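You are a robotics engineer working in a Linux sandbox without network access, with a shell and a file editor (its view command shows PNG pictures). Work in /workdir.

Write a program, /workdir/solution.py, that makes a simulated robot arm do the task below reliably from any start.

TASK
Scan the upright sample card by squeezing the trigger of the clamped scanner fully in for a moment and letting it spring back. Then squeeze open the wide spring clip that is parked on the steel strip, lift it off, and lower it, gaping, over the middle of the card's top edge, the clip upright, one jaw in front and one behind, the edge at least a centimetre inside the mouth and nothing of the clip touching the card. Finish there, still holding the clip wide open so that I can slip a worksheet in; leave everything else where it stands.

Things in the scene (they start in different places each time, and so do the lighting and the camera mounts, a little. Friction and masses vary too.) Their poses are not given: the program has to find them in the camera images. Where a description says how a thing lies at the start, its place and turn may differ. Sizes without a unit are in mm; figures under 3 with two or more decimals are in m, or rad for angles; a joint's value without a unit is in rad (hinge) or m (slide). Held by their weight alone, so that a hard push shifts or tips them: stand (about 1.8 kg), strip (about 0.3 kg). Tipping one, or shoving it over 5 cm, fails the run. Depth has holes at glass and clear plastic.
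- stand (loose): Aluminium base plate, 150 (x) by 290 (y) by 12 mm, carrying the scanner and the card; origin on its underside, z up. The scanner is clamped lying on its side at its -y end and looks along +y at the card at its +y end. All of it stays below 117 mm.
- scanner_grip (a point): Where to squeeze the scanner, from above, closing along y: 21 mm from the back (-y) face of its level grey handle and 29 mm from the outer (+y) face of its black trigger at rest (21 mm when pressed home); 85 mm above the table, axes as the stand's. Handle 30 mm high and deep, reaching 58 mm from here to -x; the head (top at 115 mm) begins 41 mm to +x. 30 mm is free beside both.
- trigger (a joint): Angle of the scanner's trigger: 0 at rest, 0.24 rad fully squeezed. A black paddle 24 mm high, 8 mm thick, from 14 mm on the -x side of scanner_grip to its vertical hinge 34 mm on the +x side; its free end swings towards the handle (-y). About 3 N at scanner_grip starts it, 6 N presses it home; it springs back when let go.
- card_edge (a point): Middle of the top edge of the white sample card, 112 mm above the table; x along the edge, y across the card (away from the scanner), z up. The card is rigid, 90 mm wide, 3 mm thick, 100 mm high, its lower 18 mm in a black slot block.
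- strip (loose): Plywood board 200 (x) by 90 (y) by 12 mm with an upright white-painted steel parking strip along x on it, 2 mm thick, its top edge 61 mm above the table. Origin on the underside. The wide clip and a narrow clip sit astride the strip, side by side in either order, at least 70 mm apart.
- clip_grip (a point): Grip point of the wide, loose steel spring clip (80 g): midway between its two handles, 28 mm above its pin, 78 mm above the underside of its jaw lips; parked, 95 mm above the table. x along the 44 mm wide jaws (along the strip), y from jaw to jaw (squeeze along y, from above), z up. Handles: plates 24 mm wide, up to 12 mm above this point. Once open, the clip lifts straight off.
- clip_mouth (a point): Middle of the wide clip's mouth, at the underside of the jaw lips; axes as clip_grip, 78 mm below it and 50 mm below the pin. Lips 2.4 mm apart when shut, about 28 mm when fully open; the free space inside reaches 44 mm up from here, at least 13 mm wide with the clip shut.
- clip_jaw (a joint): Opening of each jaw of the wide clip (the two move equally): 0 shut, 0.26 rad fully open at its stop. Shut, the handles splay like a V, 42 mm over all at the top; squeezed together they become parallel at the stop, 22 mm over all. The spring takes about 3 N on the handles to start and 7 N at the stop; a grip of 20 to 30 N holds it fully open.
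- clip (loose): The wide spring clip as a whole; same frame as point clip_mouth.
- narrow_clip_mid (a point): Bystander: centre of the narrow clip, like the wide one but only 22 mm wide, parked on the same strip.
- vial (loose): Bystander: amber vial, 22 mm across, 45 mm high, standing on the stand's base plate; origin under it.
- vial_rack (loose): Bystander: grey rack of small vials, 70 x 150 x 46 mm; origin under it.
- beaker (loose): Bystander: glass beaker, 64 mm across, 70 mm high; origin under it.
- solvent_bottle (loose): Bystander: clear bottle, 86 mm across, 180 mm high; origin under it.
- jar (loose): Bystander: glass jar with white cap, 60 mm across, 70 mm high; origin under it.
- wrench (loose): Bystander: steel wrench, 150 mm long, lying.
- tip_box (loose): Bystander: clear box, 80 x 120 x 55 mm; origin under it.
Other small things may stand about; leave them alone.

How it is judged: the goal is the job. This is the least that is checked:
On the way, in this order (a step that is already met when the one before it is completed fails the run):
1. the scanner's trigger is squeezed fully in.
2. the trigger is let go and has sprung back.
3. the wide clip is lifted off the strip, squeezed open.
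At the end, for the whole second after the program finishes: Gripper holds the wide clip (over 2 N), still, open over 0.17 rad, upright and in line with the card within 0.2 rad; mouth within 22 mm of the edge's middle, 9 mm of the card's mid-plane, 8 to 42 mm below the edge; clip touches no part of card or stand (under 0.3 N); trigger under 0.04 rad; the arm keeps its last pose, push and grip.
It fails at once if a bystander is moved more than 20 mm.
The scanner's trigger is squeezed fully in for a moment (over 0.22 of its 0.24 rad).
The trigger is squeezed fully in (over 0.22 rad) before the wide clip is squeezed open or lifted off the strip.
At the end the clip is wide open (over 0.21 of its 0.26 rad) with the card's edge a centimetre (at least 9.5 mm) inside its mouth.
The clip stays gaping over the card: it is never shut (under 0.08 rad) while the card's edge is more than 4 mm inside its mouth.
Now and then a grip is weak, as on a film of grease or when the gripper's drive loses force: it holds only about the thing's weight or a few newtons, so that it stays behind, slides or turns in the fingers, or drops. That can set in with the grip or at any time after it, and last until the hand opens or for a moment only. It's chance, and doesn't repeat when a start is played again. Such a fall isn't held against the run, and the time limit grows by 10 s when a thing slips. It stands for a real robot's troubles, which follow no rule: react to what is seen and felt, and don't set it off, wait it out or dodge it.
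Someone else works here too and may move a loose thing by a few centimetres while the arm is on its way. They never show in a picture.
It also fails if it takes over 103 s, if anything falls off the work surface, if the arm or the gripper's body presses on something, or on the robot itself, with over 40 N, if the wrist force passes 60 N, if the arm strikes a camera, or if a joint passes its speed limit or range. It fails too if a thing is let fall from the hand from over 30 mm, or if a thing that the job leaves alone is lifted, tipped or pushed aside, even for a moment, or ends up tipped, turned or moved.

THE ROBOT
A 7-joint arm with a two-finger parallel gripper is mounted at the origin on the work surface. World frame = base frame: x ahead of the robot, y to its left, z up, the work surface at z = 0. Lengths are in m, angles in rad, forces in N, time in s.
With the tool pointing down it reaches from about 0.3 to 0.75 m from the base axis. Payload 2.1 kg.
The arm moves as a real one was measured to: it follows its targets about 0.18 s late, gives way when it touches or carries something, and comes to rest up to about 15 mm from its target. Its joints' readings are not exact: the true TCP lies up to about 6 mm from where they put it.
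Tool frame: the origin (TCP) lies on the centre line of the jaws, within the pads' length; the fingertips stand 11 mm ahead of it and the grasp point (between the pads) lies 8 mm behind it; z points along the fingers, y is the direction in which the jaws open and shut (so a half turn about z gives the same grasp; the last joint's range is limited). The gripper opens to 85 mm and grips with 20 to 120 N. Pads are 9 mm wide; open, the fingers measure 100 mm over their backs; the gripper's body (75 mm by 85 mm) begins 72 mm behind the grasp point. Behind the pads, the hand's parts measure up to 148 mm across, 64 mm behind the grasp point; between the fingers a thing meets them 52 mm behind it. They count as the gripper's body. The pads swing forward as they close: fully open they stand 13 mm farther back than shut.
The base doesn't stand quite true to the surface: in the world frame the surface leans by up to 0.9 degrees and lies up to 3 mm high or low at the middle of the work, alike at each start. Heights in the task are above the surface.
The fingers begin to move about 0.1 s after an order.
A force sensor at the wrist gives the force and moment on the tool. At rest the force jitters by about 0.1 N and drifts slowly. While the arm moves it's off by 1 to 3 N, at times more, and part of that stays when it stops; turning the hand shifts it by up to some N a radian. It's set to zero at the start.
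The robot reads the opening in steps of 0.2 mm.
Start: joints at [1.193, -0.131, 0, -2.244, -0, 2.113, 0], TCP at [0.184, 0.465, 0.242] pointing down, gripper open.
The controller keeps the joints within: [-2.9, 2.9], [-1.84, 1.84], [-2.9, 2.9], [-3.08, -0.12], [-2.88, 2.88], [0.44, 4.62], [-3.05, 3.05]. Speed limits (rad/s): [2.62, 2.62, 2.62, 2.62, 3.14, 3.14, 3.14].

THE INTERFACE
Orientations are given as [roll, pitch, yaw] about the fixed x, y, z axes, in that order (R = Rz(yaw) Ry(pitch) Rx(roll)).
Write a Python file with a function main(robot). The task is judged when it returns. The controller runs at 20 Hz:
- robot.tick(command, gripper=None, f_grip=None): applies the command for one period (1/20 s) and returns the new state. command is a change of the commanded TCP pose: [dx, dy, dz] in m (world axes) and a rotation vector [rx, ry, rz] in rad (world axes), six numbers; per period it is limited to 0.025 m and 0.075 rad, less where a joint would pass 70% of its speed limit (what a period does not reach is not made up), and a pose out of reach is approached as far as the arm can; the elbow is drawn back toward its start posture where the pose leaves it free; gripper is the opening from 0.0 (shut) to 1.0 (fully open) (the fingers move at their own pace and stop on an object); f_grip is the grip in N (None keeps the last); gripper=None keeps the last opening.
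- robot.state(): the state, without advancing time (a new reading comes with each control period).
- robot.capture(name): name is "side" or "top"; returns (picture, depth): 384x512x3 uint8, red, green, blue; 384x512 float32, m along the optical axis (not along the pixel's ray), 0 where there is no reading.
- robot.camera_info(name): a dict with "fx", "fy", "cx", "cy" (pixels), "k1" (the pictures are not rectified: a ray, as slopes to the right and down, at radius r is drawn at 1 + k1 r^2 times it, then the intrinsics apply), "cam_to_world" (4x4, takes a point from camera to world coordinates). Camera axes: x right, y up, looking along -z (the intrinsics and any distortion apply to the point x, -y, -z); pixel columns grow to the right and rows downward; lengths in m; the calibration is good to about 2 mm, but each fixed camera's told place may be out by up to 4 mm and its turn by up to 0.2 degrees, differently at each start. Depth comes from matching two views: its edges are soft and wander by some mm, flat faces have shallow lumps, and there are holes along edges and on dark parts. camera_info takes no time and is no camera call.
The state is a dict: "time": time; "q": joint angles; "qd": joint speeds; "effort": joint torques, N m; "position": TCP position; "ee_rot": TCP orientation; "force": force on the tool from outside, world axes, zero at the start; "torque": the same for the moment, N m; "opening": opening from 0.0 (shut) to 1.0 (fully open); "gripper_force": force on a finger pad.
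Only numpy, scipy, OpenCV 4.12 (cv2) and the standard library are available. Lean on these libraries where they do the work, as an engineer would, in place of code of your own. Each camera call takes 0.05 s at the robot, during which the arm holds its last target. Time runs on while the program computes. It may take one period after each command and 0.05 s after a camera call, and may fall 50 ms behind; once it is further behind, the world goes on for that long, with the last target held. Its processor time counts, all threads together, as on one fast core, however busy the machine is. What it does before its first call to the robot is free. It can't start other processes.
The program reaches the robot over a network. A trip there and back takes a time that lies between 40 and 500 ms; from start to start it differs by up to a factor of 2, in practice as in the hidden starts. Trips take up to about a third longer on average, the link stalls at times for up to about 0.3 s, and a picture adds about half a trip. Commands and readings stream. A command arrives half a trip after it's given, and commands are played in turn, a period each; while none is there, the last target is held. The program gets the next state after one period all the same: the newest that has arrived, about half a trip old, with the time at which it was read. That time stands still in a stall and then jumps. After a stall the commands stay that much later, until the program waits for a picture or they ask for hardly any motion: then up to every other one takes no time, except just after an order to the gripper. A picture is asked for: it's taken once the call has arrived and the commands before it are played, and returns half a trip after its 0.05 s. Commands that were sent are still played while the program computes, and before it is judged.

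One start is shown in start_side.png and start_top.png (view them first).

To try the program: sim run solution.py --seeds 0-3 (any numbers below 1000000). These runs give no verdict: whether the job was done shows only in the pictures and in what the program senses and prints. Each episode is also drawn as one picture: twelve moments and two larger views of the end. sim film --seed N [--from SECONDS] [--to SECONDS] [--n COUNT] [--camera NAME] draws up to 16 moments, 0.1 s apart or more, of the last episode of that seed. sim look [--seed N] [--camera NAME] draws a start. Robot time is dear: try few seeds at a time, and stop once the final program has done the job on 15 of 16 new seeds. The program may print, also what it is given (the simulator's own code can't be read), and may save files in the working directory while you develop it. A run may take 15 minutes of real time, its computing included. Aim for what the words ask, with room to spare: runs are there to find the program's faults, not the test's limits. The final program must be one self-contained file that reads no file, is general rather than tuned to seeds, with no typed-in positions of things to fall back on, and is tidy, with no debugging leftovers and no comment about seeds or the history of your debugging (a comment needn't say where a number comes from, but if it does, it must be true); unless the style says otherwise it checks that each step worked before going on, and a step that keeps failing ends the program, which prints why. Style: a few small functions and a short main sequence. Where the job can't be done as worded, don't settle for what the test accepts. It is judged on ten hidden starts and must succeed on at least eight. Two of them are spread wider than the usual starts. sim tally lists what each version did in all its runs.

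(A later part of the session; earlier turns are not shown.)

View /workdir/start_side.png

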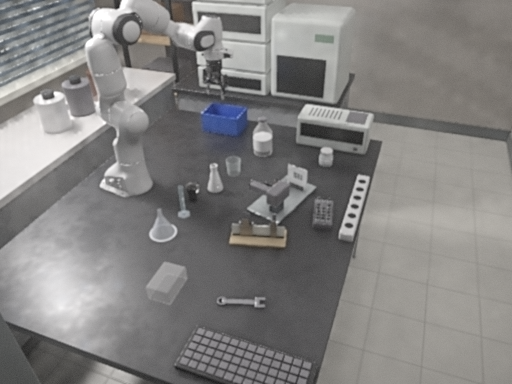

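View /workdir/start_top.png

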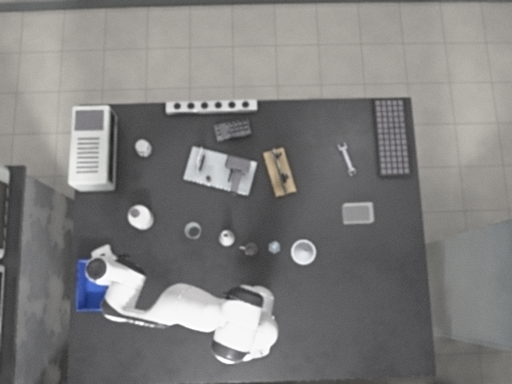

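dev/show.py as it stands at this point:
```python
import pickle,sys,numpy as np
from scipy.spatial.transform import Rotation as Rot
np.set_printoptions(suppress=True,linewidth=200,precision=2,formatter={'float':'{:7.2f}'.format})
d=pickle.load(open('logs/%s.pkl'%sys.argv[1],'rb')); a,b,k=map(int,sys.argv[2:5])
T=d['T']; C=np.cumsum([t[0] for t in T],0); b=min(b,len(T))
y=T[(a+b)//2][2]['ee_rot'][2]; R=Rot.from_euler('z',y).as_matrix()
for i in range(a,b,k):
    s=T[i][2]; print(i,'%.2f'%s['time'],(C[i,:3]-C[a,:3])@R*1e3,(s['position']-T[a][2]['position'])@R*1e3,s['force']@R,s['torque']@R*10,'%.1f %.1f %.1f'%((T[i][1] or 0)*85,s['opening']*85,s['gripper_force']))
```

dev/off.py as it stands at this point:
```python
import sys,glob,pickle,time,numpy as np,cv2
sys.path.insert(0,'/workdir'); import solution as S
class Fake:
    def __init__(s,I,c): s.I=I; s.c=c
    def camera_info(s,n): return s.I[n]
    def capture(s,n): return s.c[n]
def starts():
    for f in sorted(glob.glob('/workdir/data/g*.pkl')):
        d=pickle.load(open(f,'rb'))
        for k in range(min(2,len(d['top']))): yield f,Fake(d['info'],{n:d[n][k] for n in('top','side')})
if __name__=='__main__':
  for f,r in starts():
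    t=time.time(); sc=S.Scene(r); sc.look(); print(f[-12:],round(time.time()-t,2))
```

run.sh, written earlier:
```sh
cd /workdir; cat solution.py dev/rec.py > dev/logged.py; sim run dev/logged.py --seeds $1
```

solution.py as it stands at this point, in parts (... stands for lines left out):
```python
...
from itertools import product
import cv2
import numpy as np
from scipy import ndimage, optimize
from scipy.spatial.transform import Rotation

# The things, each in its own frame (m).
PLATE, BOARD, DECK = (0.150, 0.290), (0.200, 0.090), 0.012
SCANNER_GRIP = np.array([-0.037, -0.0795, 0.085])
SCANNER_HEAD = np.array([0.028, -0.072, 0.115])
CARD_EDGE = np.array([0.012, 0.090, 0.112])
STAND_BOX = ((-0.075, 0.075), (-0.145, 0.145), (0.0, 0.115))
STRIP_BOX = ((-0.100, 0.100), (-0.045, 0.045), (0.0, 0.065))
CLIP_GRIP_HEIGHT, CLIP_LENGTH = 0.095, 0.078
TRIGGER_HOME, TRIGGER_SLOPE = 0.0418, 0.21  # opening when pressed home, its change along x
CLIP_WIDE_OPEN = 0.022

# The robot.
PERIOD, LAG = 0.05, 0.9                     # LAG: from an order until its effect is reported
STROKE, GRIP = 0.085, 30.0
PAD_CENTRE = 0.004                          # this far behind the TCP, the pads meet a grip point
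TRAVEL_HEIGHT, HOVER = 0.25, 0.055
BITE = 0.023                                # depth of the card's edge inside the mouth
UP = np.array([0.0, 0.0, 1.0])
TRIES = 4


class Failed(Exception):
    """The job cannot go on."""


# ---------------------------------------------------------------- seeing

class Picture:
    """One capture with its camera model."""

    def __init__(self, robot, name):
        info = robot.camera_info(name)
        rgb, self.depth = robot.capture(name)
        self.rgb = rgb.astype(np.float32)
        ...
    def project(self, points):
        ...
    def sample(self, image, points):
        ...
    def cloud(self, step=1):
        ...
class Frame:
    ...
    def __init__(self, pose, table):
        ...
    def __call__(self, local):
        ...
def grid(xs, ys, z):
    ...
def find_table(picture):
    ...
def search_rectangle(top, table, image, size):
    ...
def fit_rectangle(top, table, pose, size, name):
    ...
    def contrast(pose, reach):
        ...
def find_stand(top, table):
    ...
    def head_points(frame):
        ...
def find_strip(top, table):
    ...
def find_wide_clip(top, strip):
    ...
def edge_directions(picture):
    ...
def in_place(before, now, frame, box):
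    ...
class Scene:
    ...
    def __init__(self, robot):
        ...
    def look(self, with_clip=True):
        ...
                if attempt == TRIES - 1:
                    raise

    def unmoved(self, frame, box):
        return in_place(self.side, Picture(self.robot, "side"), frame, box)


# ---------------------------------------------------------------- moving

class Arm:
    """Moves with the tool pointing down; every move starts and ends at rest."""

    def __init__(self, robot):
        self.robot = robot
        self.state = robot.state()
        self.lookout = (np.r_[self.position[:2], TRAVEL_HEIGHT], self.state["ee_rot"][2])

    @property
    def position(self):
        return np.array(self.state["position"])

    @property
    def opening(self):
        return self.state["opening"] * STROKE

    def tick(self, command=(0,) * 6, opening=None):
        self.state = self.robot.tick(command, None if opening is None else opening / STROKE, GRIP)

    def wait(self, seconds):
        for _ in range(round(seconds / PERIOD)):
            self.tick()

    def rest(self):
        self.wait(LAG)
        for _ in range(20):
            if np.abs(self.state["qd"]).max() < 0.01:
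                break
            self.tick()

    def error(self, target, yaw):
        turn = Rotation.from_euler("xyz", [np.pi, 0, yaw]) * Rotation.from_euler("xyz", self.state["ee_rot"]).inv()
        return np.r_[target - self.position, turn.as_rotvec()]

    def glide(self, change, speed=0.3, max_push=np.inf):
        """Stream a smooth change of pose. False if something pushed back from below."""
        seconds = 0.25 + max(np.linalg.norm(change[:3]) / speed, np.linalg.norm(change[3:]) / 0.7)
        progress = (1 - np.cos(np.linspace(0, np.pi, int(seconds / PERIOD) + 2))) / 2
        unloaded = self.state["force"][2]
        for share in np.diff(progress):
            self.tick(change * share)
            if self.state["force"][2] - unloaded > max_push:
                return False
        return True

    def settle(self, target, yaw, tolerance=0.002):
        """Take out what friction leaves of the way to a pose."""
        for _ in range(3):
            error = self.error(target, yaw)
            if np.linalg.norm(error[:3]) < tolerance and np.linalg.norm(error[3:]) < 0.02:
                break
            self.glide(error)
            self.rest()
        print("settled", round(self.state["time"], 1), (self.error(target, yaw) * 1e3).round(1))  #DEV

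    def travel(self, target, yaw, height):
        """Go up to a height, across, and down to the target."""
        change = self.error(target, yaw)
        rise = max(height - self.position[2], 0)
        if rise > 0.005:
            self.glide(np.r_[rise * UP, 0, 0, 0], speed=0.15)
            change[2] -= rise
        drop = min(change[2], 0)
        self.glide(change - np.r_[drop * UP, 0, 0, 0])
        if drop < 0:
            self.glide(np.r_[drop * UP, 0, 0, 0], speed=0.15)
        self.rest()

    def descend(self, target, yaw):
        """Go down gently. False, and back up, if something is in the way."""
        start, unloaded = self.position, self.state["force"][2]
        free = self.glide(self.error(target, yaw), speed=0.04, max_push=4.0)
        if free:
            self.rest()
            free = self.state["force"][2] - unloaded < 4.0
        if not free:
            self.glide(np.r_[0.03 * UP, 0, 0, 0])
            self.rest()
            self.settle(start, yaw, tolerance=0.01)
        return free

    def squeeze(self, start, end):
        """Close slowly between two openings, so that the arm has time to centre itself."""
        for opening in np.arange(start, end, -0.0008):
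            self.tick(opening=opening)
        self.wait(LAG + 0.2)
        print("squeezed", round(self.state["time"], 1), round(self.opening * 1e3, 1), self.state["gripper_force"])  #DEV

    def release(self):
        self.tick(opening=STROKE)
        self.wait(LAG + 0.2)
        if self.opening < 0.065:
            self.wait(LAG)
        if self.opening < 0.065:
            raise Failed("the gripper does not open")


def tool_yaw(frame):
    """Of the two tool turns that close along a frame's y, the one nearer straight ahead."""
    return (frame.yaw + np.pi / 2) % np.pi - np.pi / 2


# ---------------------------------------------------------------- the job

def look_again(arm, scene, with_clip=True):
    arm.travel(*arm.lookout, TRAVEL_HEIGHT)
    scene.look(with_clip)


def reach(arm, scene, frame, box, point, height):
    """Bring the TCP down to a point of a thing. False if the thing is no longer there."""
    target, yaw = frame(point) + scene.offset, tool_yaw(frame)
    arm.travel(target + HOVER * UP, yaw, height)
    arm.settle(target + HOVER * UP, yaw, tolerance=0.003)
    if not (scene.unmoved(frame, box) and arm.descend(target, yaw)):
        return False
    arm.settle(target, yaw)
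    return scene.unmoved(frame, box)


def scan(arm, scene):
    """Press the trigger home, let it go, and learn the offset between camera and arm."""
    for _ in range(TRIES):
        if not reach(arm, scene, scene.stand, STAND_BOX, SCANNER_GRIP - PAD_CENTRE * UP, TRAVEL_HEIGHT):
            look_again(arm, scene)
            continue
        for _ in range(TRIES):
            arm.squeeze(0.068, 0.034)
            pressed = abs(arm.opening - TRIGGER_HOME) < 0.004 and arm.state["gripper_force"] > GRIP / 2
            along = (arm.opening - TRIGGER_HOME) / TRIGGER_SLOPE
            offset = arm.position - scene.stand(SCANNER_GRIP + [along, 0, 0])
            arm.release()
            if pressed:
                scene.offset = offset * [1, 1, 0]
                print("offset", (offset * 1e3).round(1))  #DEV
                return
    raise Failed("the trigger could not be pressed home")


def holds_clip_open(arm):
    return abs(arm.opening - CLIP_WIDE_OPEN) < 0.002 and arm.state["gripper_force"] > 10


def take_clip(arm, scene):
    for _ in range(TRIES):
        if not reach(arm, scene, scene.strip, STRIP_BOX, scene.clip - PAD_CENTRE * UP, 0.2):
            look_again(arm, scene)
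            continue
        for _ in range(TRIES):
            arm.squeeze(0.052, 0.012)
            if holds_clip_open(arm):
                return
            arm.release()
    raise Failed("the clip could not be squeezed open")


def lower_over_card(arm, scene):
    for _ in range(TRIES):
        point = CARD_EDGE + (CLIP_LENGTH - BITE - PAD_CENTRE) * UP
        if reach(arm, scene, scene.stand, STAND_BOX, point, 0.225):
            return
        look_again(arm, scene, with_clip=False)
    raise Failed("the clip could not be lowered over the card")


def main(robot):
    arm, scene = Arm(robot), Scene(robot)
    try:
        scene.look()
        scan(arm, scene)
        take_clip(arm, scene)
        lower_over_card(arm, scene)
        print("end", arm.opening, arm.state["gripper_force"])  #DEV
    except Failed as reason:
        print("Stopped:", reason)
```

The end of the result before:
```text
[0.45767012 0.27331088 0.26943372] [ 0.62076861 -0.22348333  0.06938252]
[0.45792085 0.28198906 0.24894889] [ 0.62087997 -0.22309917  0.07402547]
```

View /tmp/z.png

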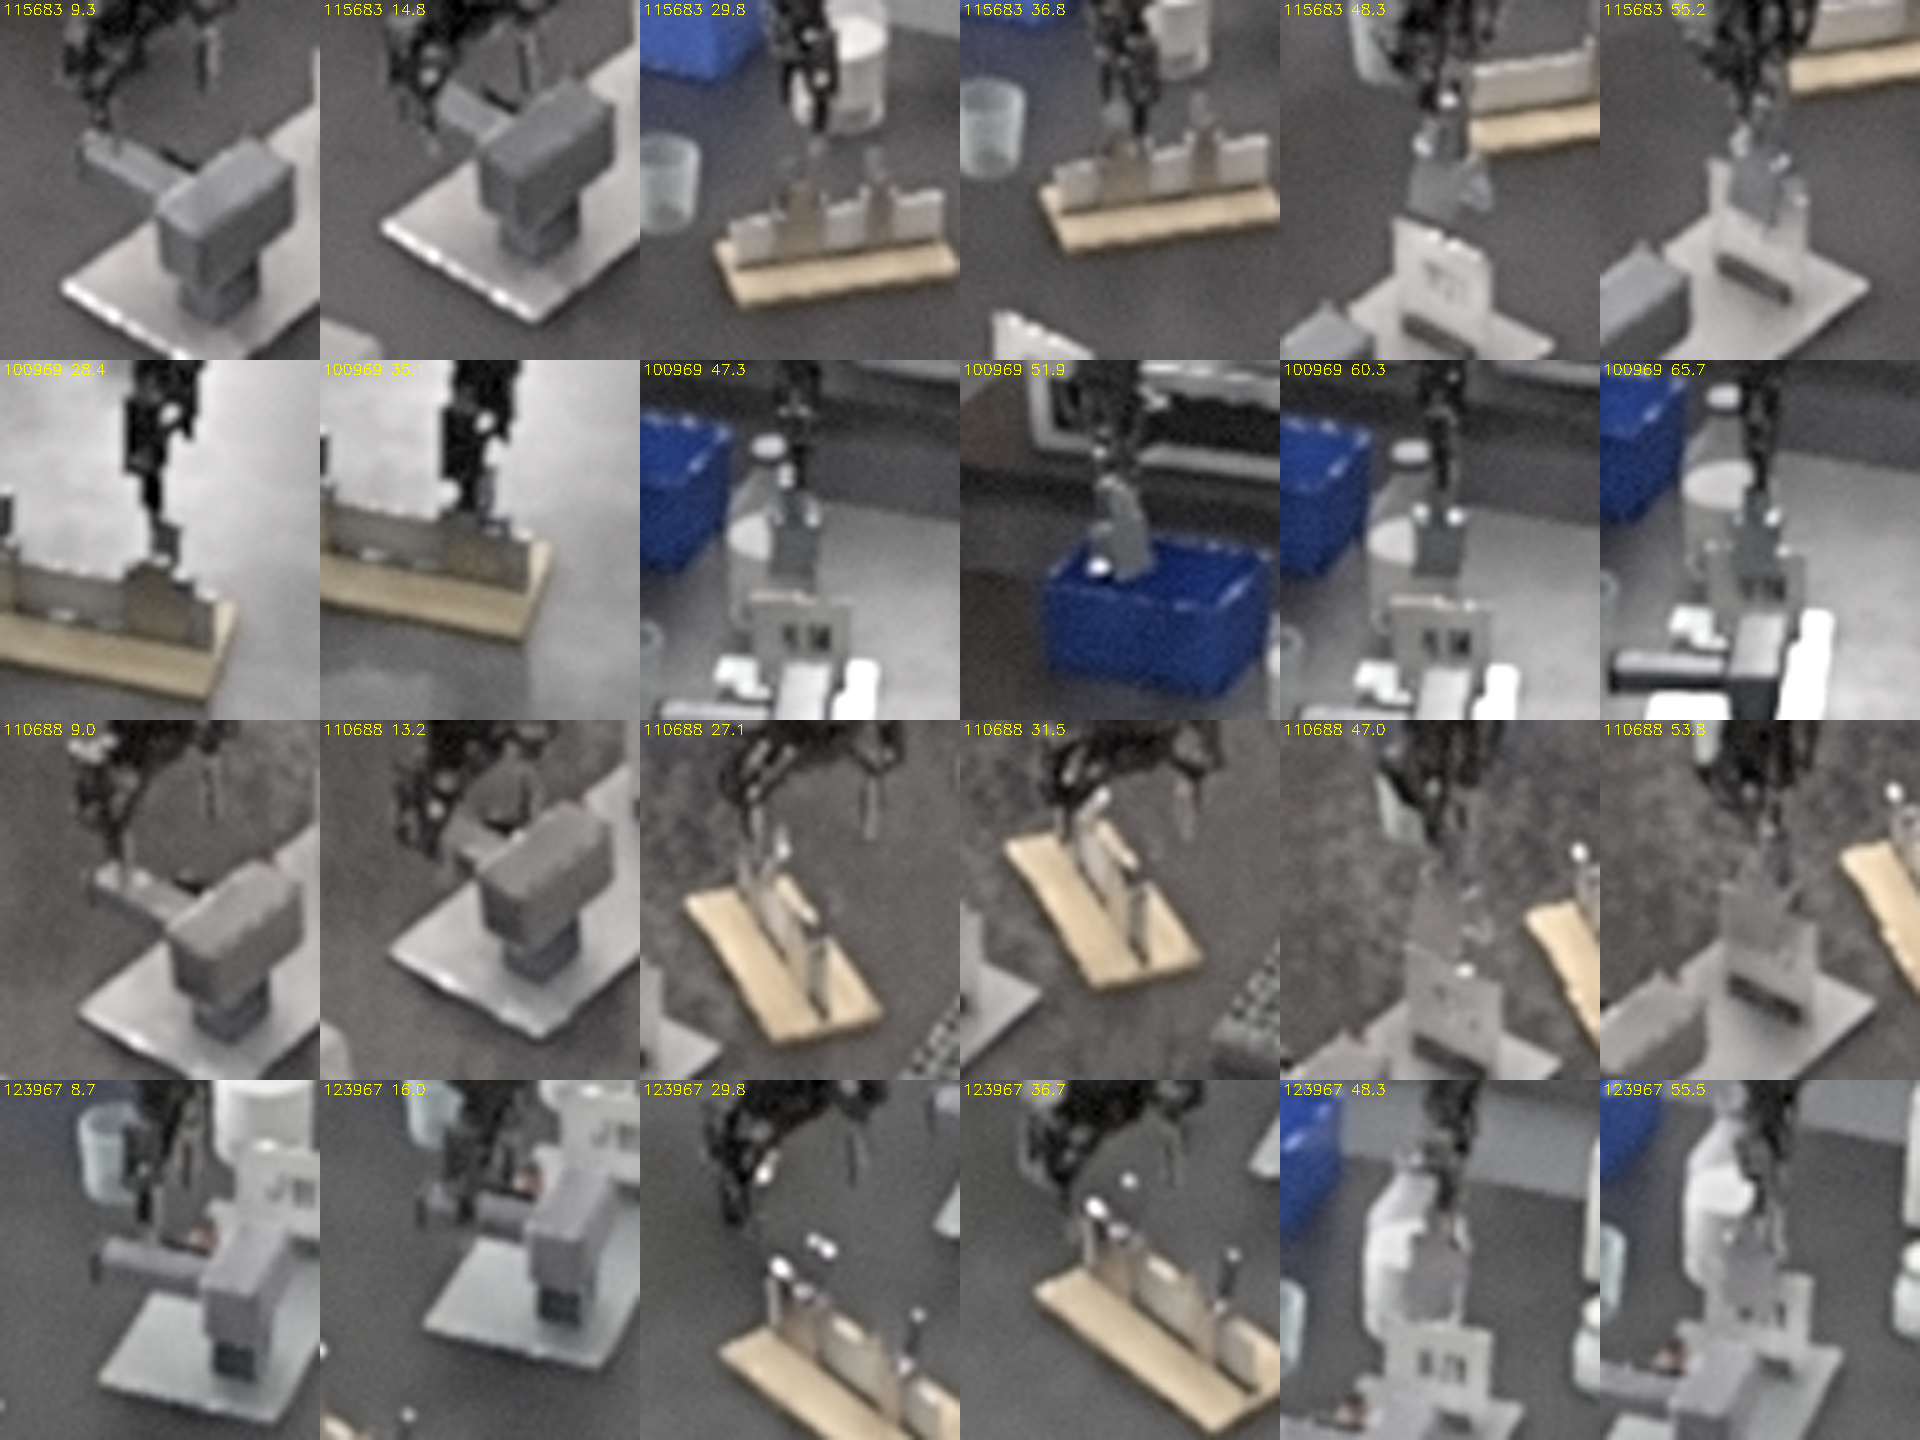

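```bash
cd /workdir; python3 - <<'E'
import pickle
for k in (115683,100969,110688,123967):
    d=pickle.load(open('logs/%d.pkl'%k,'rb')); print(k,[(c[0],c[1]) for c in d['C']],len(d['T']))
E
python3 dev/show.py 100969 245 380 3; python3 dev/show.py 100969 620 760 3
```

```text
115683 [('side', 0), ('top', 0), ('side', 163), ('side', 258), ('side', 544), ('side', 667), ('side', 884), ('side', 1007)] 1007
100969 [('side', 0), ('top', 0), ('side', 141), ('side', 264), ('side', 528), ('side', 651), ('side', 883), ('side', 963), ('top', 963), ('side', 1112), ('side', 1210)] 1210
110688 [('side', 0), ('top', 0), ('side', 161), ('side', 232), ('side', 500), ('side', 575), ('side', 875), ('side', 997)] 997
123967 [('side', 0), ('top', 0), ('side', 147), ('side', 277), ('side', 538), ('side', 660), ('side', 877), ('side', 1005)] 1005
245 13.76 [   0.00    0.00    0.00] [   0.00    0.00    0.00] [  -3.26    0.18    0.28] [   0.39   -0.11   -0.18] 0.0 84.9 0.0
248 13.90 [   0.00    0.00    0.00] [  -0.00    0.01    0.00] [  -3.05    0.29    0.08] [   0.41   -0.14   -0.05] 0.0 84.9 0.0
251 14.06 [   0.00    0.00    0.00] [  -0.00    0.01   -0.03] [  -2.93    0.18   -0.17] [   0.45   -0.11   -0.06] 0.0 84.9 0.0
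254 14.21 [   0.00    0.00    0.00] [  -0.03    0.01   -0.15] [  -3.11    0.21    0.19] [   0.41   -0.03   -0.09] 0.0 84.9 0.0
257 14.35 [   0.00    0.00    0.00] [  -0.04    0.02   -0.24] [  -3.05    0.08    0.11] [   0.46   -0.12   -0.01] 0.0 84.9 0.0
260 14.50 [   0.00    0.00    0.00] [  -0.04    0.02   -0.26] [  -3.14    0.41   -0.14] [   0.46    0.02   -0.17] 0.0 84.9 0.0
263 14.64 [   0.00    0.00    0.00] [  -0.04    0.03   -0.26] [  -3.21    0.35    0.14] [   0.40   -0.07   -0.08] 0.0 84.9 0.0
266 15.32 [   0.00    0.00    0.00] [  -0.04    0.04   -0.26] [  -2.93    0.33   -0.05] [   0.43   -0.14   -0.21] 66.4 84.9 0.0
269 15.48 [   0.00    0.00    0.00] [  -0.04    0.04   -0.26] [  -3.11    0.13   -0.02] [   0.42   -0.01   -0.09] 64.0 84.9 0.0
272 15.63 [   0.00    0.00    0.00] [  -0.02    0.05   -0.25] [  -3.11    0.13   -0.45] [   0.40   -0.08   -0.13] 61.6 79.1 0.0
275 15.76 [   0.00    0.00    0.00] [   0.62   -1.82   -0.06] [  -3.01    0.29   -0.36] [   0.26   -0.31   -0.19] 59.2 66.5 0.0
278 15.92 [   0.00    0.00    0.00] [   0.66   -2.42   -0.23] [  -3.88   -0.88    1.15] [  -3.56    2.40   -0.36] 56.8 64.1 0.6
281 16.08 [   0.00    0.00    0.00] [   0.88   -3.60   -0.28] [  -3.70   -3.82    3.00] [ -12.29    0.19   -0.45] 54.4 61.2 2.2
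284 16.21 [   0.00    0.00    0.00] [   1.01   -4.16   -0.29] [  -3.99   -1.16    0.99] [  -2.51    1.62   -0.28] 52.0 59.3 0.4
287 16.38 [   0.00    0.00    0.00] [   1.22   -4.58   -0.30] [  -2.91   -1.46    1.31] [  -4.23   -1.16   -0.10] 49.6 56.8 0.8
290 16.53 [   0.00    0.00    0.00] [   1.39   -4.82   -0.26] [  -4.14   -5.25    5.28] [ -20.17    1.82   -0.60] 47.2 54.2 3.5
293 16.67 [   0.00    0.00    0.00] [   1.55   -5.03   -0.19] [  -2.72   -1.11    0.96] [  -3.16   -0.71   -0.02] 44.8 52.0 0.5
296 16.83 [   0.00    0.00    0.00] [   1.68   -5.05   -0.13] [  -6.04   -6.50   10.00] [ -24.06    7.23   -0.53] 42.4 49.3 6.7
299 16.99 [   0.00    0.00    0.00] [   2.02   -5.01    0.34] [  -5.46   -3.39    5.24] [ -11.41    5.97    0.66] 40.0 46.9 6.1
302 17.14 [   0.00    0.00    0.00] [   2.32   -5.05    0.70] [  -5.04   -3.67    5.10] [ -12.72    5.27    0.17] 37.6 44.5 7.4
305 17.28 [   0.00    0.00    0.00] [   2.57   -5.23    0.98] [  -5.01   -6.35    9.18] [ -22.49    5.39   -1.07] 35.2 42.3 10.5
308 17.40 [   0.00    0.00    0.00] [   2.85   -5.35    1.33] [  -4.62   -2.56    2.94] [  -6.33    4.93   -0.65] 34.4 40.6 28.4
311 17.58 [   0.00    0.00    0.00] [   2.85   -5.36    1.33] [  -4.32   -2.74    5.29] [  -8.81    4.58   -0.75] 34.4 40.6 29.5
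314 17.74 [   0.00    0.00    0.00] [   2.85   -5.36    1.33] [  -4.41   -2.55    5.20] [  -8.97    4.56   -0.73] 34.4 40.6 29.5
317 17.88 [   0.00    0.00    0.00] [   2.85   -5.36    1.33] [  -4.52   -2.76    5.51] [  -8.88    4.62   -0.67] 34.4 40.6 29.5
320 18.04 [   0.00    0.00    0.00] [   2.85   -5.36    1.33] [  -4.63   -2.67    5.25] [  -8.94    4.62   -0.72] 34.4 40.6 29.5
323 18.18 [   0.00    0.00    0.00] [   2.85   -5.36    1.33] [  -4.60   -2.82    5.24] [  -8.91    4.65   -0.79] 34.4 40.6 29.5
326 18.32 [   0.00    0.00    0.00] [   2.85   -5.36    1.33] [  -4.65   -2.62    5.41] [  -8.78    4.62   -0.70] 34.4 40.6 29.5
329 18.48 [   0.00    0.00    0.00] [   2.85   -5.36    1.33] [  -4.57   -2.71    5.45] [  -8.93    4.61   -0.74] 85.0 40.6 29.5
332 18.62 [   0.00    0.00    0.00] [   2.85   -5.36    1.33] [  -4.62   -2.81    5.20] [  -8.94    4.58   -0.69] 85.0 40.6 29.5
335 18.78 [   0.00    0.00    0.00] [   2.85   -5.36    1.33] [  -4.71   -2.64    5.30] [  -8.94    4.54   -0.71] 85.0 40.6 29.5
338 18.94 [   0.00    0.00    0.00] [   2.32   -3.64    0.26] [  -2.22    0.73   -1.32] [   1.53   -2.34   -0.42] 85.0 49.1 1.4
341 19.09 [   0.00    0.00    0.00] [   1.13   -0.54   -1.32] [  -3.21    0.24   -0.08] [   0.70    0.06   -0.22] 85.0 71.3 0.0
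344 19.24 [   0.00    0.00    0.00] [   1.12   -0.46   -1.33] [  -2.96    0.24   -0.17] [   0.33    0.04   -0.07] 85.0 84.9 0.0
347 19.39 [   0.00    0.00    0.00] [   1.12   -0.46   -1.33] [  -2.98   -0.00   -0.35] [   0.21   -0.00   -0.11] 85.0 84.9 0.0
350 19.53 [   0.00    0.00    0.00] [   1.12   -0.46   -1.33] [  -2.89   -0.10   -0.14] [   0.40    0.04   -0.17] 85.0 84.9 0.0
353 19.68 [   0.00    0.00    2.47] [   1.12   -0.46   -1.33] [  -3.32    0.02   -0.34] [   0.35   -0.01   -0.11] 85.0 84.9 0.0
356 19.82 [   0.00    0.00   14.88] [   1.12   -0.46   -1.33] [  -3.16    0.11   -0.18] [   0.31   -0.04   -0.11] 85.0 84.9 0.0
359 19.98 [   0.00    0.00   35.60] [   1.12   -0.46   -1.33] [  -3.22   -0.05   -0.25] [   0.38    0.02   -0.13] 85.0 84.9 0.0
362 20.13 [   0.00    0.00   60.91] [   1.13   -0.46   -1.32] [  -3.39   -0.08   -0.09] [   0.30    0.07   -0.11] 85.0 84.9 0.0
365 20.28 [   0.00    0.00   86.21] [   3.29   -0.15    0.93] [  -3.48    0.59   -0.92] [   0.42   -0.07   -0.09] 85.0 84.9 0.0
368 20.42 [   0.00    0.00  106.93] [   5.59    0.28   10.85] [  -2.57    0.71   -1.63] [   0.46    0.04   -0.00] 85.0 84.9 0.0
371 20.57 [   0.00    0.00  119.34] [   7.81    0.86   34.66] [  -3.67   -0.40   -0.70] [   0.41   -0.09   -0.17] 85.0 84.9 0.0
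374 20.74 [   0.23   -0.82  121.81] [   8.76    1.31   66.14] [  -3.60   -0.09   -0.20] [   0.39   -0.07   -0.12] 85.0 84.9 0.0
377 20.88 [   3.65  -13.06  121.81] [   8.32    1.47   90.32] [  -4.65   -0.94    0.25] [   0.33    0.18   -0.09] 85.0 84.9 0.0
620 33.62 [   0.00    0.00    0.00] [   0.00    0.00    0.00] [  -4.09    0.17    0.30] [   0.52   -0.01   -0.15] 85.0 84.9 0.0
623 33.79 [   0.00    0.00    0.00] [   0.07   -0.04    0.08] [  -3.84    0.05    0.06] [   0.52    0.11   -0.26] 85.0 84.9 0.0
626 33.93 [   0.00    0.00    0.00] [   0.07   -0.04    0.08] [  -4.03    0.04    0.28] [   0.55    0.04   -0.18] 85.0 84.9 0.0
629 34.09 [   1.86   -0.84    0.06] [   0.07   -0.04    0.08] [  -4.13   -0.20    0.17] [   0.49    0.09   -0.19] 85.0 84.9 0.0
632 34.23 [   3.72   -1.68    0.12] [   0.07   -0.03    0.08] [  -4.14   -0.05    0.06] [   0.56    0.02   -0.16] 85.0 84.9 0.0
635 34.39 [   3.72   -1.68    0.12] [   0.12   -0.06    0.11] [  -4.21    0.02   -0.01] [   0.52    0.08   -0.13] 85.0 84.9 0.0
638 34.54 [   3.72   -1.68    0.12] [   1.40   -0.56    0.40] [  -3.64    0.33    0.33] [   0.56    0.12   -0.25] 85.0 84.9 0.0
641 34.69 [   3.72   -1.68    0.12] [   3.70   -1.52    0.45] [  -3.88   -0.09    0.21] [   0.46   -0.02   -0.25] 85.0 84.9 0.0
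644 34.83 [   3.72   -1.68    0.12] [   4.65   -1.97    0.00] [  -3.76   -0.17   -0.39] [   0.60    0.06   -0.23] 85.0 84.9 0.0
647 34.99 [   3.72   -1.68    0.12] [   5.03   -2.17   -0.31] [  -3.79   -0.28    0.08] [   0.64    0.04   -0.17] 85.0 84.9 0.0
650 35.13 [   3.72   -1.68    0.12] [   5.17   -2.22   -0.25] [  -3.89    0.00   -0.04] [   0.51    0.16   -0.21] 85.0 84.9 0.0
653 35.83 [   3.72   -1.68    0.12] [   5.27   -2.25   -0.15] [  -3.88    0.16    0.23] [   0.50    0.07   -0.12] 50.4 84.9 0.0
656 35.97 [   3.72   -1.68    0.12] [   5.27   -2.25   -0.15] [  -3.91   -0.15    0.07] [   0.50    0.06   -0.09] 48.0 84.9 0.0
659 36.12 [   3.72   -1.68    0.12] [   5.29   -2.26   -0.13] [  -4.06    0.11    0.04] [   0.51    0.00   -0.18] 45.6 79.1 0.0
662 36.26 [   3.72   -1.68    0.12] [   5.30   -2.33   -0.09] [  -3.79    0.28    0.07] [   0.60    0.09   -0.20] 43.2 58.0 0.0
665 36.42 [   3.72   -1.68    0.12] [   5.33   -2.67    0.07] [  -3.68   -0.53    0.11] [  -0.07    0.09   -0.25] 40.8 47.2 0.1
668 36.57 [   3.72   -1.68    0.12] [   5.35   -2.89    0.17] [  -3.74   -0.23    0.27] [  -0.13    0.07   -0.16] 38.4 45.0 0.1
671 36.72 [   3.72   -1.68    0.12] [   5.36   -2.95    0.20] [  -3.97   -0.68    0.13] [  -1.08    0.02   -0.09] 36.0 42.6 0.3
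674 36.86 [   3.72   -1.68    0.12] [   5.39   -3.70    0.52] [  -3.96   -0.16    1.09] [   1.02    0.02   -0.18] 33.6 40.1 2.7
677 37.02 [   3.72   -1.68    0.12] [   6.22   -3.39    1.19] [  -4.00   -0.12    3.04] [  -0.07    0.21   -0.16] 31.2 37.7 3.5
680 37.16 [   3.72   -1.68    0.12] [   6.91   -3.45    1.89] [  -4.29    0.18    2.53] [   0.74    0.82   -0.16] 28.8 35.8 3.8
683 37.28 [   3.72   -1.68    0.12] [   7.40   -3.68    2.45] [  -4.51    0.00    2.05] [   0.61    0.91   -0.22] 26.4 33.9 4.7
686 37.46 [   3.72   -1.68    0.12] [   8.11   -4.20    3.35] [  -3.48   -0.10    3.51] [  -0.35    0.35   -0.26] 24.0 31.0 9.6
689 37.61 [   3.72   -1.68    0.12] [   8.31   -4.57    3.39] [  -3.58    0.62   -0.35] [   0.92    0.31   -0.12] 21.6 28.5 7.0
692 37.75 [   3.72   -1.68    0.12] [   7.61   -4.44    1.08] [  -4.43   -0.48    1.22] [  -1.11    2.44   -0.36] 19.2 26.6 7.8
695 37.92 [   3.72   -1.68    0.12] [   7.94   -4.76    1.53] [  -5.46   -0.06    3.84] [  -0.88    4.79   -0.68] 16.8 23.7 12.4
698 38.07 [   3.72   -1.68    0.12] [   8.09   -5.17    1.87] [  -5.59   -0.01    4.14] [  -0.93    5.71   -0.90] 14.4 21.8 28.3
701 38.22 [   3.72   -1.68    0.12] [   8.13   -5.23    1.93] [  -5.41    0.37    3.41] [   0.94    4.89   -0.74] 12.8 21.8 27.9
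704 38.37 [   3.72   -1.68    0.12] [   8.13   -5.23    1.93] [  -5.43    0.20    3.47] [   0.96    4.89   -0.74] 12.8 21.8 27.9
707 38.51 [   3.72   -1.68    0.12] [   8.13   -5.23    1.93] [  -5.10    0.14    3.26] [   0.83    4.84   -0.82] 12.8 21.8 27.9
710 38.66 [   3.72   -1.68    0.12] [   8.13   -5.23    1.93] [  -5.30    0.30    3.51] [   0.81    4.84   -0.76] 12.8 21.8 27.9
713 38.83 [   3.72   -1.68    0.12] [   8.13   -5.23    1.93] [  -4.94    0.44    3.35] [   0.85    4.88   -0.77] 12.8 21.8 27.9
716 38.97 [   3.72   -1.68    0.12] [   8.13   -5.23    1.93] [  -5.16    0.02    3.53] [   0.89    4.92   -0.78] 12.8 21.8 27.9
719 39.12 [   3.72   -1.68    0.12] [   8.13   -5.23    1.93] [  -5.23    0.28    3.60] [   0.89    4.87   -0.74] 12.8 21.8 27.9
722 39.25 [   3.72   -1.68    0.12] [   8.13   -5.23    1.93] [  -4.93    0.28    3.35] [   0.81    4.83   -0.79] 12.8 21.8 27.9
725 39.41 [   3.72   -1.68    5.45] [   8.13   -5.23    1.93] [  -5.17    0.25    3.63] [   0.85    4.88   -0.80] 12.8 21.8 27.9
728 39.58 [   3.72   -1.68   20.61] [   8.13   -5.23    1.93] [  -5.24    0.43    3.50] [   0.91    4.97   -0.77] 12.8 21.8 27.9
731 39.73 [   3.72   -1.68   43.30] [   8.13   -5.23    1.94] [  -5.05    0.32    3.28] [   0.88    4.88   -0.79] 12.8 21.8 27.9
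734 39.85 [   3.72   -1.68   70.06] [   8.52   -5.69    2.84] [  -5.15   -0.59    0.83] [  -1.54    3.58   -0.47] 12.8 21.0 28.6
737 40.02 [   3.72   -1.68   96.83] [   9.86   -5.64    7.16] [  -4.00   -0.27   -2.88] [   0.71    0.21   -0.15] 12.8 20.8 28.4
740 40.16 [   3.72   -1.68  119.52] [  11.33   -5.33   20.80] [  -3.94    1.16   -0.79] [   0.59    0.01   -0.29] 12.8 20.8 28.4
743 40.33 [   3.72   -1.68  134.68] [  12.09   -5.27   43.58] [  -3.26    0.59   -1.60] [   0.48    0.15   -0.20] 12.8 20.8 28.4
746 40.43 [   3.72   -1.68  140.01] [  12.18   -5.03   61.85] [  -3.44   -0.36   -1.48] [   0.44    0.10   -0.18] 12.8 20.8 28.4
749 40.62 [   1.87    4.10  140.01] [  11.93   -4.39   97.01] [  -3.54   -0.55   -1.54] [   0.50    0.07   -0.23] 12.8 20.8 28.4
752 40.77 [  -3.62   21.20  140.01] [  11.40   -3.85  119.48] [  -3.67    0.96    0.16] [   0.49    0.24   -0.23] 12.8 20.8 28.4
755 40.92 [ -12.54   48.98  140.01] [  11.14   -3.64  131.87] [  -3.59    0.37    0.31] [   0.49    0.18   -0.14] 12.8 20.8 28.4
758 41.08 [ -24.54   86.36  140.01] [  11.24   -3.19  134.73] [  -4.02   -0.19   -0.89] [   0.28    0.57   -0.20] 12.8 20.8 28.4
```

```bash
cd /workdir; cat > dev/inhand.py <<'E'
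import sys,pickle,numpy as np,cv2
sys.path.insert(0,'/workdir/dev'); from off import *
from scipy.spatial.transform import Rotation as Rot
rows=[]
for k in sys.argv[1:]:
    d=pickle.load(open('/workdir/logs/%s.pkl'%k,'rb')); row=[]
    for n,i,c in [c for c in d['C'] if c[0]=='side'][-2:]:
        p=S.Picture(Fake(d['info'],{n:c}),n); st=d['T'][i-1][2]
        Q=(p.cloud()-st['position'])@Rot.from_euler('z',st['ee_rot'][2]).as_matrix()*1e3
        Q=Q[(abs(Q[:,0])<70)&(abs(Q[:,1])<50)&(Q[:,2]>-160)&(Q[:,2]<60)]
        for a in (0,1):
            im=np.zeros((440,280,3),np.uint8); im[120]=80; im[:,140]=80; im[120+148]=(0,0,120)
            for q in Q: cv2.circle(im,(int(140+2*q[a]),int(120-2*q[2])),2,(255,255,255),-1)
            row.append(im)
    rows.append(np.hstack(row))
cv2.imwrite('/tmp/z.png',np.vstack([np.hstack(rows[i:i+2]) for i in range(0,len(rows),2)]))
E
python3 dev/inhand.py 115683 100969 110688 123967; sim tally
```

View /tmp/z.png

```text
version 1, dev/grab.py: 6 runs, on seeds 0-5; peak wrist force 0 N, highest fall 0 mm, largest shift of a thing to be left alone 0 mm
version 2, dev/e1.py: 1 runs, on seeds 0; peak wrist force 8 N, highest fall 0 mm, largest shift of a thing to be left alone 3 mm
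version 3, dev/e2.py: 2 runs, on seeds 1,4; peak wrist force 28 N, highest fall 0 mm, largest shift of a thing to be left alone 12 mm
version 4, dev/e3.py: 2 runs, on seeds 0,4; peak wrist force 9 N, highest fall 0 mm, largest shift of a thing to be left alone 3 mm
version 5, dev/logged.py: 4 runs, on seeds 0-3; peak wrist force 10 N, highest fall 0 mm, largest shift of a thing to be left alone 8 mm
The program as it stands hasn't run.
```

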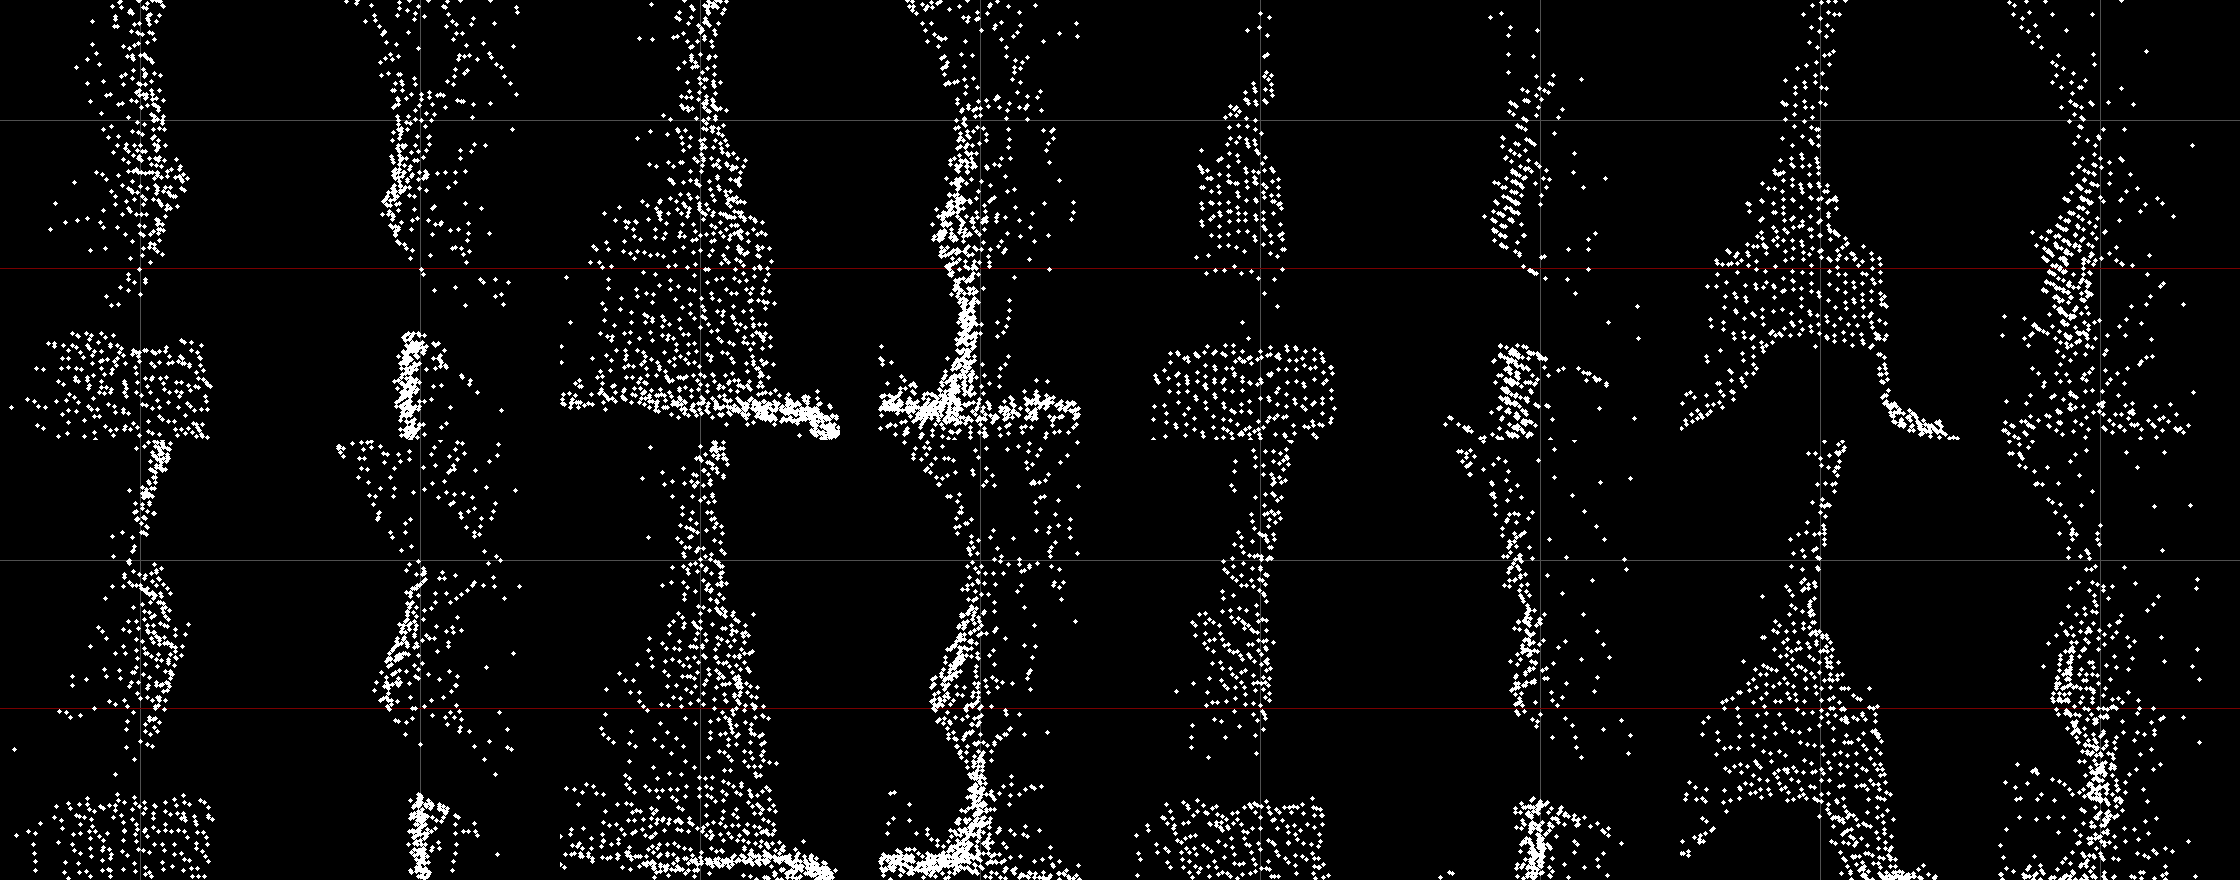

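```bash
cd /workdir; python3 - <<'E'
s=open('solution.py').read()
a=s.index("# ---------------------------------------------------------------- moving")
s=s[:a]+'''# ---------------------------------------------------------------- moving

class Arm:
    """Moves with the tool pointing down; every move starts and ends at rest."""

    def __init__(self, robot):
        self.robot = robot
        self.state = robot.state()
        self.lookout = (np.r_[self.position[:2], TRAVEL_HEIGHT], self.state["ee_rot"][2])
        self.carrying = False

    @property
    def position(self):
        return np.array(self.state["position"])

    @property
    def opening(self):
        return self.state["opening"] * STROKE

    def holds_clip_open(self):
        return abs(self.opening - CLIP_WIDE_OPEN) < 0.0025 and self.state["gripper_force"] > 10

    def tick(self, command=(0,) * 6, opening=None):
        self.state = self.robot.tick(command, None if opening is None else opening / STROKE, GRIP)
        if self.carrying and not self.holds_clip_open():
            self.carrying = False
            raise Slipped

    def wait(self, seconds):
        for _ in range(round(seconds / PERIOD)):
            self.tick()

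    def rest(self):
        self.wait(LAG)
        for _ in range(20):
            if np.abs(self.state["qd"]).max() < 0.01:
                break
            self.tick()

    def error(self, target, yaw):
        turn = Rotation.from_euler("xyz", [np.pi, 0, yaw]) * Rotation.from_euler("xyz", self.state["ee_rot"]).inv()
        return np.r_[target - self.position, turn.as_rotvec()]

    def glide(self, change, speed=0.3, max_push=np.inf):
        """Stream a smooth change of pose. False if something pushed back from below."""
        seconds = 0.25 + max(np.linalg.norm(change[:3]) / speed, np.linalg.norm(change[3:]) / 0.7)
        progress = (1 - np.cos(np.linspace(0, np.pi, int(seconds / PERIOD) + 2))) / 2
        unloaded = self.state["force"][2]
        for share in np.diff(progress):
            self.tick(change * share)
            if self.state["force"][2] - unloaded > max_push:
                return False
        return True

    def rise(self, distance, speed=0.15):
        self.glide(np.r_[distance * UP, 0, 0, 0], speed)

    def settle(self, target, yaw, tolerance=0.0025):
        """Take out what friction leaves of the way to a pose."""
        for _ in range(3):
            error = self.error(target, yaw)
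            if np.linalg.norm(error[:3]) < tolerance and np.linalg.norm(error[3:]) < 0.02:
                break
            self.glide(error)
            self.rest()
        print("settled", round(self.state["time"], 1), (self.error(target, yaw) * 1e3).round(1))  #DEV

    def travel(self, target, yaw, height):
        """Go up to a height, across, and down to the target."""
        change = self.error(target, yaw)
        climb = height - self.position[2]
        if climb > 0.005:
            self.rise(climb)
            change[2] -= climb
        drop = min(change[2], 0)
        self.glide(change - np.r_[drop * UP, 0, 0, 0])
        if drop < 0:
            self.rise(drop)
        self.rest()

    def descend(self, target, yaw):
        """Go down gently. False, and back up, if something is in the way."""
        unloaded = self.state["force"][2]
        free = self.glide(self.error(target, yaw), speed=0.04, max_push=4.0)
        if free:
            self.rest()
            free = self.state["force"][2] - unloaded < 4.0
        if not free:
            self.rise(HOVER)
            self.rest()
        return free

    def feel(self, narrowest):
        """Close until one finger touches, then back off. Where that finger was, and on which side."""
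        across = Rotation.from_euler("z", self.state["ee_rot"][2]).apply([0, 1, 0])
        moments = []
        for opening in np.r_[np.arange(STROKE, narrowest, -0.0006), np.full(round(LAG / PERIOD), narrowest)]:
            self.tick(opening=opening)
            moments.append(np.dot(self.state["torque"], np.cross(across, UP)))
            push = moments[-1] - np.median(moments[:8])
            if abs(push) > 0.08 and self.state["gripper_force"] > 0.05:
                finger = self.position + np.sign(push) * across * self.opening / 2
                print("touch", round(self.opening * 1e3, 1), round(push, 2))  #DEV
                self.tick(opening=min(self.opening + 0.008, STROKE))
                self.rest()
                return finger, np.sign(push) * across
        return None

    def squeeze(self, start, end):
        """Close slowly between two openings, so that the arm has time to centre itself."""
        for opening in np.arange(start, end, -0.0008):
            self.tick(opening=opening)
        self.wait(LAG + 0.1)
        print("squeezed", round(self.state["time"], 1), round(self.opening * 1e3, 1), self.state["gripper_force"])  #DEV

    def release(self, opening=STROKE):
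        self.tick(opening=opening)
        for _ in range(round(3 * LAG / PERIOD)):
            self.tick()
            if self.opening > opening - 0.003:
                return self.wait(0.2)
        raise Failed("the gripper does not open")


def tool_yaw(frame):
    """Of the two tool turns that close along a frame's y, the one nearer straight ahead."""
    return (frame.yaw + np.pi / 2) % np.pi - np.pi / 2


# ---------------------------------------------------------------- the job

def look_again(arm, scene, with_clip=True):
    arm.travel(*arm.lookout, TRAVEL_HEIGHT)
    scene.look(with_clip)


def reach(arm, scene, frame, box, point, height):
    """Bring the TCP down to a point of a thing. False if the thing is no longer there."""
    target, yaw = frame(point) + scene.offset, tool_yaw(frame)
    arm.travel(target + HOVER * UP, yaw, height)
    arm.settle(target + HOVER * UP, yaw, tolerance=0.004)
    if not (scene.unmoved(frame, box) and arm.descend(target, yaw)):
        return False
    arm.settle(target, yaw)
    return scene.unmoved(frame, box)


def centre_on_scanner(arm, stand):
    """Find the handle or the trigger by touch and centre the hand, so as not to shove the stand."""
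    touch = arm.feel(narrowest=0.054)
    if touch:
        finger, side = touch
        across = stand.axes[:, 1]
        face = TRIGGER_FACE if side @ across > 0 else HANDLE_BACK
        miss = (finger - arm.position) @ across - face + 0.002
        print("felt y", round(((finger - stand(SCANNER_GRIP)) @ across - face) * 1e3, 1))  #DEV
        arm.settle(arm.position + miss * across, tool_yaw(stand))


def scan(arm, scene):
    """Press the trigger home, let it go, and learn the offset between camera and arm."""
    for _ in range(TRIES):
        if not reach(arm, scene, scene.stand, STAND_BOX, SCANNER_GRIP + SCANNER_AIM, TRAVEL_HEIGHT):
            look_again(arm, scene)
            continue
        centre_on_scanner(arm, scene.stand)
        for _ in range(TRIES):
            arm.squeeze(0.058, 0.034)
            along = (arm.opening - TRIGGER_HOME) / TRIGGER_SLOPE
            pressed = abs(along) < 0.02 and arm.state["gripper_force"] > 0.7 * GRIP
            offset = arm.position - scene.stand(SCANNER_GRIP + [along, 0, 0])
            arm.release()
            if pressed:
                scene.offset = offset * [1, 1, 0]
                print("offset", (offset * 1e3 @ scene.stand.axes).round(1))  #DEV
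                return
    raise Failed("the trigger could not be pressed home")


def grip_clip(arm):
    for _ in range(TRIES):
        arm.squeeze(0.048, 0.012)
        if arm.holds_clip_open():
            arm.carrying = True
            return
        arm.release(0.050)
    raise Failed("the clip could not be squeezed open")


def take_clip(arm, scene):
    for _ in range(TRIES):
        if reach(arm, scene, scene.strip, STRIP_BOX, scene.clip - PAD_CENTRE * UP, 0.2):
            return grip_clip(arm)
        look_again(arm, scene)
    raise Failed("the clip could not be reached")


def lower_over_card(arm, scene):
    for _ in range(TRIES):
        point = CARD_EDGE + (CLIP_LENGTH - BITE - PAD_CENTRE) * UP
        if reach(arm, scene, scene.stand, STAND_BOX, point, 0.225):
            return
        look_again(arm, scene, with_clip=False)
    raise Failed("the clip could not be lowered over the card")


def main(robot):
    arm, scene = Arm(robot), Scene(robot)
    try:
        scene.look()
        scan(arm, scene)
        take_clip(arm, scene)
        try:
            lower_over_card(arm, scene)
        except Slipped:
            for i in range(30):
                print("SLIP", round(arm.state["time"], 2), arm.position.round(3), round(arm.opening * 1e3, 1), round(arm.state["gripper_force"], 1))
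                arm.wait(.1)
            robot.capture("side")
            look_again(arm, scene)
        print("end", arm.opening, arm.state["gripper_force"])  #DEV
    except Failed as reason:
        print("Stopped:", reason)
'''
s=s.replace('''    """The job cannot go on."""
''','''    """The job cannot go on."""


class Slipped(Exception):
    """The hand no longer holds the clip wide open."""
''')
s=s.replace("CLIP_WIDE_OPEN = 0.022","CLIP_WIDE_OPEN = 0.0207                     # opening as read with the clip at its stop")
s=s.replace("SCANNER_HEAD =","HANDLE_BACK, TRIGGER_FACE = -0.021, 0.029   # y from the grip point\nSCANNER_HEAD =")
s=s.replace("TRAVEL_HEIGHT, HOVER","SCANNER_AIM = np.array([0.003, 0.004, -PAD_CENTRE])  # most room for error around the grip point\nTRAVEL_HEIGHT, HOVER")
s=s.replace("BITE = 0.023","BITE = 0.021")
open('solution.py','w').write(s)
E
sh dev/run.sh 1,5-11 | grep -v -E "settled|drawn|match 0.[789].* \[0 0\]"; sim tally | tail -2
```

```text
seed 1: ran (51.82 s, 0.05 s of it while the program computed)
  peaks (forces smoothed over 0.04 s; joint_speed as a share of its limit): {'wrist_N': 7.21, 'joint_speed': 0.37}
  printed:
    seen [0.4577 0.2733 0.2694] [ 0.6208 -0.2235  0.0694] [0.0548 0.     0.095 ]
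    touch 81.0 -0.27
    felt y -16.1
    squeezed 19.5 41.6 29.653613939881325
    offset [  3.6 -15.1  -3.7]
    squeezed 36.3 20.1 29.705745577812195
    end 0.02007453161592506 29.28431510925293
    log 100969 t_end 50.3667
seed 5: ran (52.1 s, 0.07 s of it while the program computed)
  peaks (forces smoothed over 0.04 s; joint_speed as a share of its limit): {'wrist_N': 7.47, 'joint_speed': 0.22}
  printed:
    seen [ 0.6062  0.1463 -0.1191] [ 0.6528 -0.2506 -0.376 ] [-0.0355  0.      0.095 ]
    touch 54.4 -0.09
    felt y -2.2
    squeezed 20.4 41.4 30.361611162516056
    offset [ 6.2 -1.5 -2.6]
    squeezed 36.8 20.3 29.15584831656588
    end 0.02031639344262295 28.583119879840524
    log 109762 t_end 50.6083
seed 6: ran (50.78 s, 0.06 s of it while the program computed)
  peaks (forces smoothed over 0.04 s; joint_speed as a share of its limit): {'wrist_N': 4.66, 'joint_speed': 0.31}
  printed:
    seen [ 0.6345 -0.2013 -0.0739] [ 0.6464  0.168  -0.4019] [0.059 0.    0.095]
    squeezed 20.1 42.1 30.78456971794367
    offset [ 0.8  0.9 -2.6]
    squeezed 36.5 19.8 29.52598124742508
    end 0.019832669789227167 29.309081733226776
    log 137824 t_end 49.2417
seed 7: ran (53.58 s, 0.06 s of it while the program computed)
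  peaks (forces smoothed over 0.04 s; joint_speed as a share of its limit): {'wrist_N': 8.6, 'joint_speed': 0.31}
  printed:
    seen [ 0.5488  0.285  -0.1662] [ 0.5893 -0.271   0.0912] [-0.0478  0.      0.095 ]
    squeezed 19.4 41.1 30.26418998837471
    offset [ 6.8  1.3 -2.6]
    squeezed 37.0 20.1 29.11715295093927
    end 0.019832669789227167 28.95188427867879
    log 98037 t_end 52.0167
seed 8: ran (60.65 s, 0.12 s of it while the program computed)
  peaks (forces smoothed over 0.04 s; joint_speed as a share of its limit): {'wrist_N': 5.14, 'joint_speed': 0.41}
  printed:
    seen [ 0.5492 -0.1404  0.1741] [ 0.5774  0.1195 -0.2556] [-0.0502  0.      0.095 ]
    squeezed 25.9 42.3 30.207252221298404
    offset [ 1.8 -0.3 -3.2]
    squeezed 47.3 20.3 29.386098780069005
    end 0.02007453161592506 28.881373601125233
    log 131844 t_end 59.1167
seed 9: ran (53.09 s, 0.06 s of it while the program computed)
  peaks (forces smoothed over 0.04 s; joint_speed as a share of its limit): {'wrist_N': 6.36, 'joint_speed': 0.31}
  printed:
    seen [0.5192 0.2567 0.1776] [ 0.6147 -0.242   0.0786] [0.0552 0.     0.095 ]
    touch 56.4 -0.93
    felt y -2.6
    squeezed 19.6 42.8 30.643340349197388
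    offset [-1.  -0.7 -2.8]
    squeezed 37.6 20.8 28.315712556650396
    end 0.02055825526932084 28.33672944456339
    log 109082 t_end 51.6167
seed 10: ran (50.61 s, 0.05 s of it while the program computed)
  peaks (forces smoothed over 0.04 s; joint_speed as a share of its limit): {'wrist_N': 6.81, 'joint_speed': 0.3}
  printed:
    seen [ 0.6617 -0.1698 -0.2118] [ 0.5877  0.0728 -0.0426] [0.0524 0.     0.095 ]
    touch 58.3 -0.16
    felt y -4.1
    squeezed 21.2 41.4 30.322987027466297
    offset [ 3.9 -3.8 -2.6]
    squeezed 37.7 19.8 29.15909618139267
    end 0.019832669789227167 29.283412098884583
    log 136721 t_end 49.1167
seed 11: ran (51.98 s, 0.07 s of it while the program computed)
  peaks (forces smoothed over 0.04 s; joint_speed as a share of its limit): {'wrist_N': 7.85, 'joint_speed': 0.33}
  printed:
    seen [ 0.4343 -0.1209 -0.2732] [ 0.4337  0.3143 -0.1403] [0.0427 0.     0.095 ]
    squeezed 19.4 40.1 29.37518109967641
    offset [11.5  1.  -3.8]
    squeezed 36.3 19.8 29.45051997900009
    end 0.019832669789227167 29.295836985111237
    log 108119 t_end 50.525
8 run
version 6, dev/logged.py: 8 runs, on seeds 1,5-11; peak wrist force 9 N, highest fall 0 mm, largest shift of a thing to be left alone 2 mm
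The program as it stands hasn't run.
```

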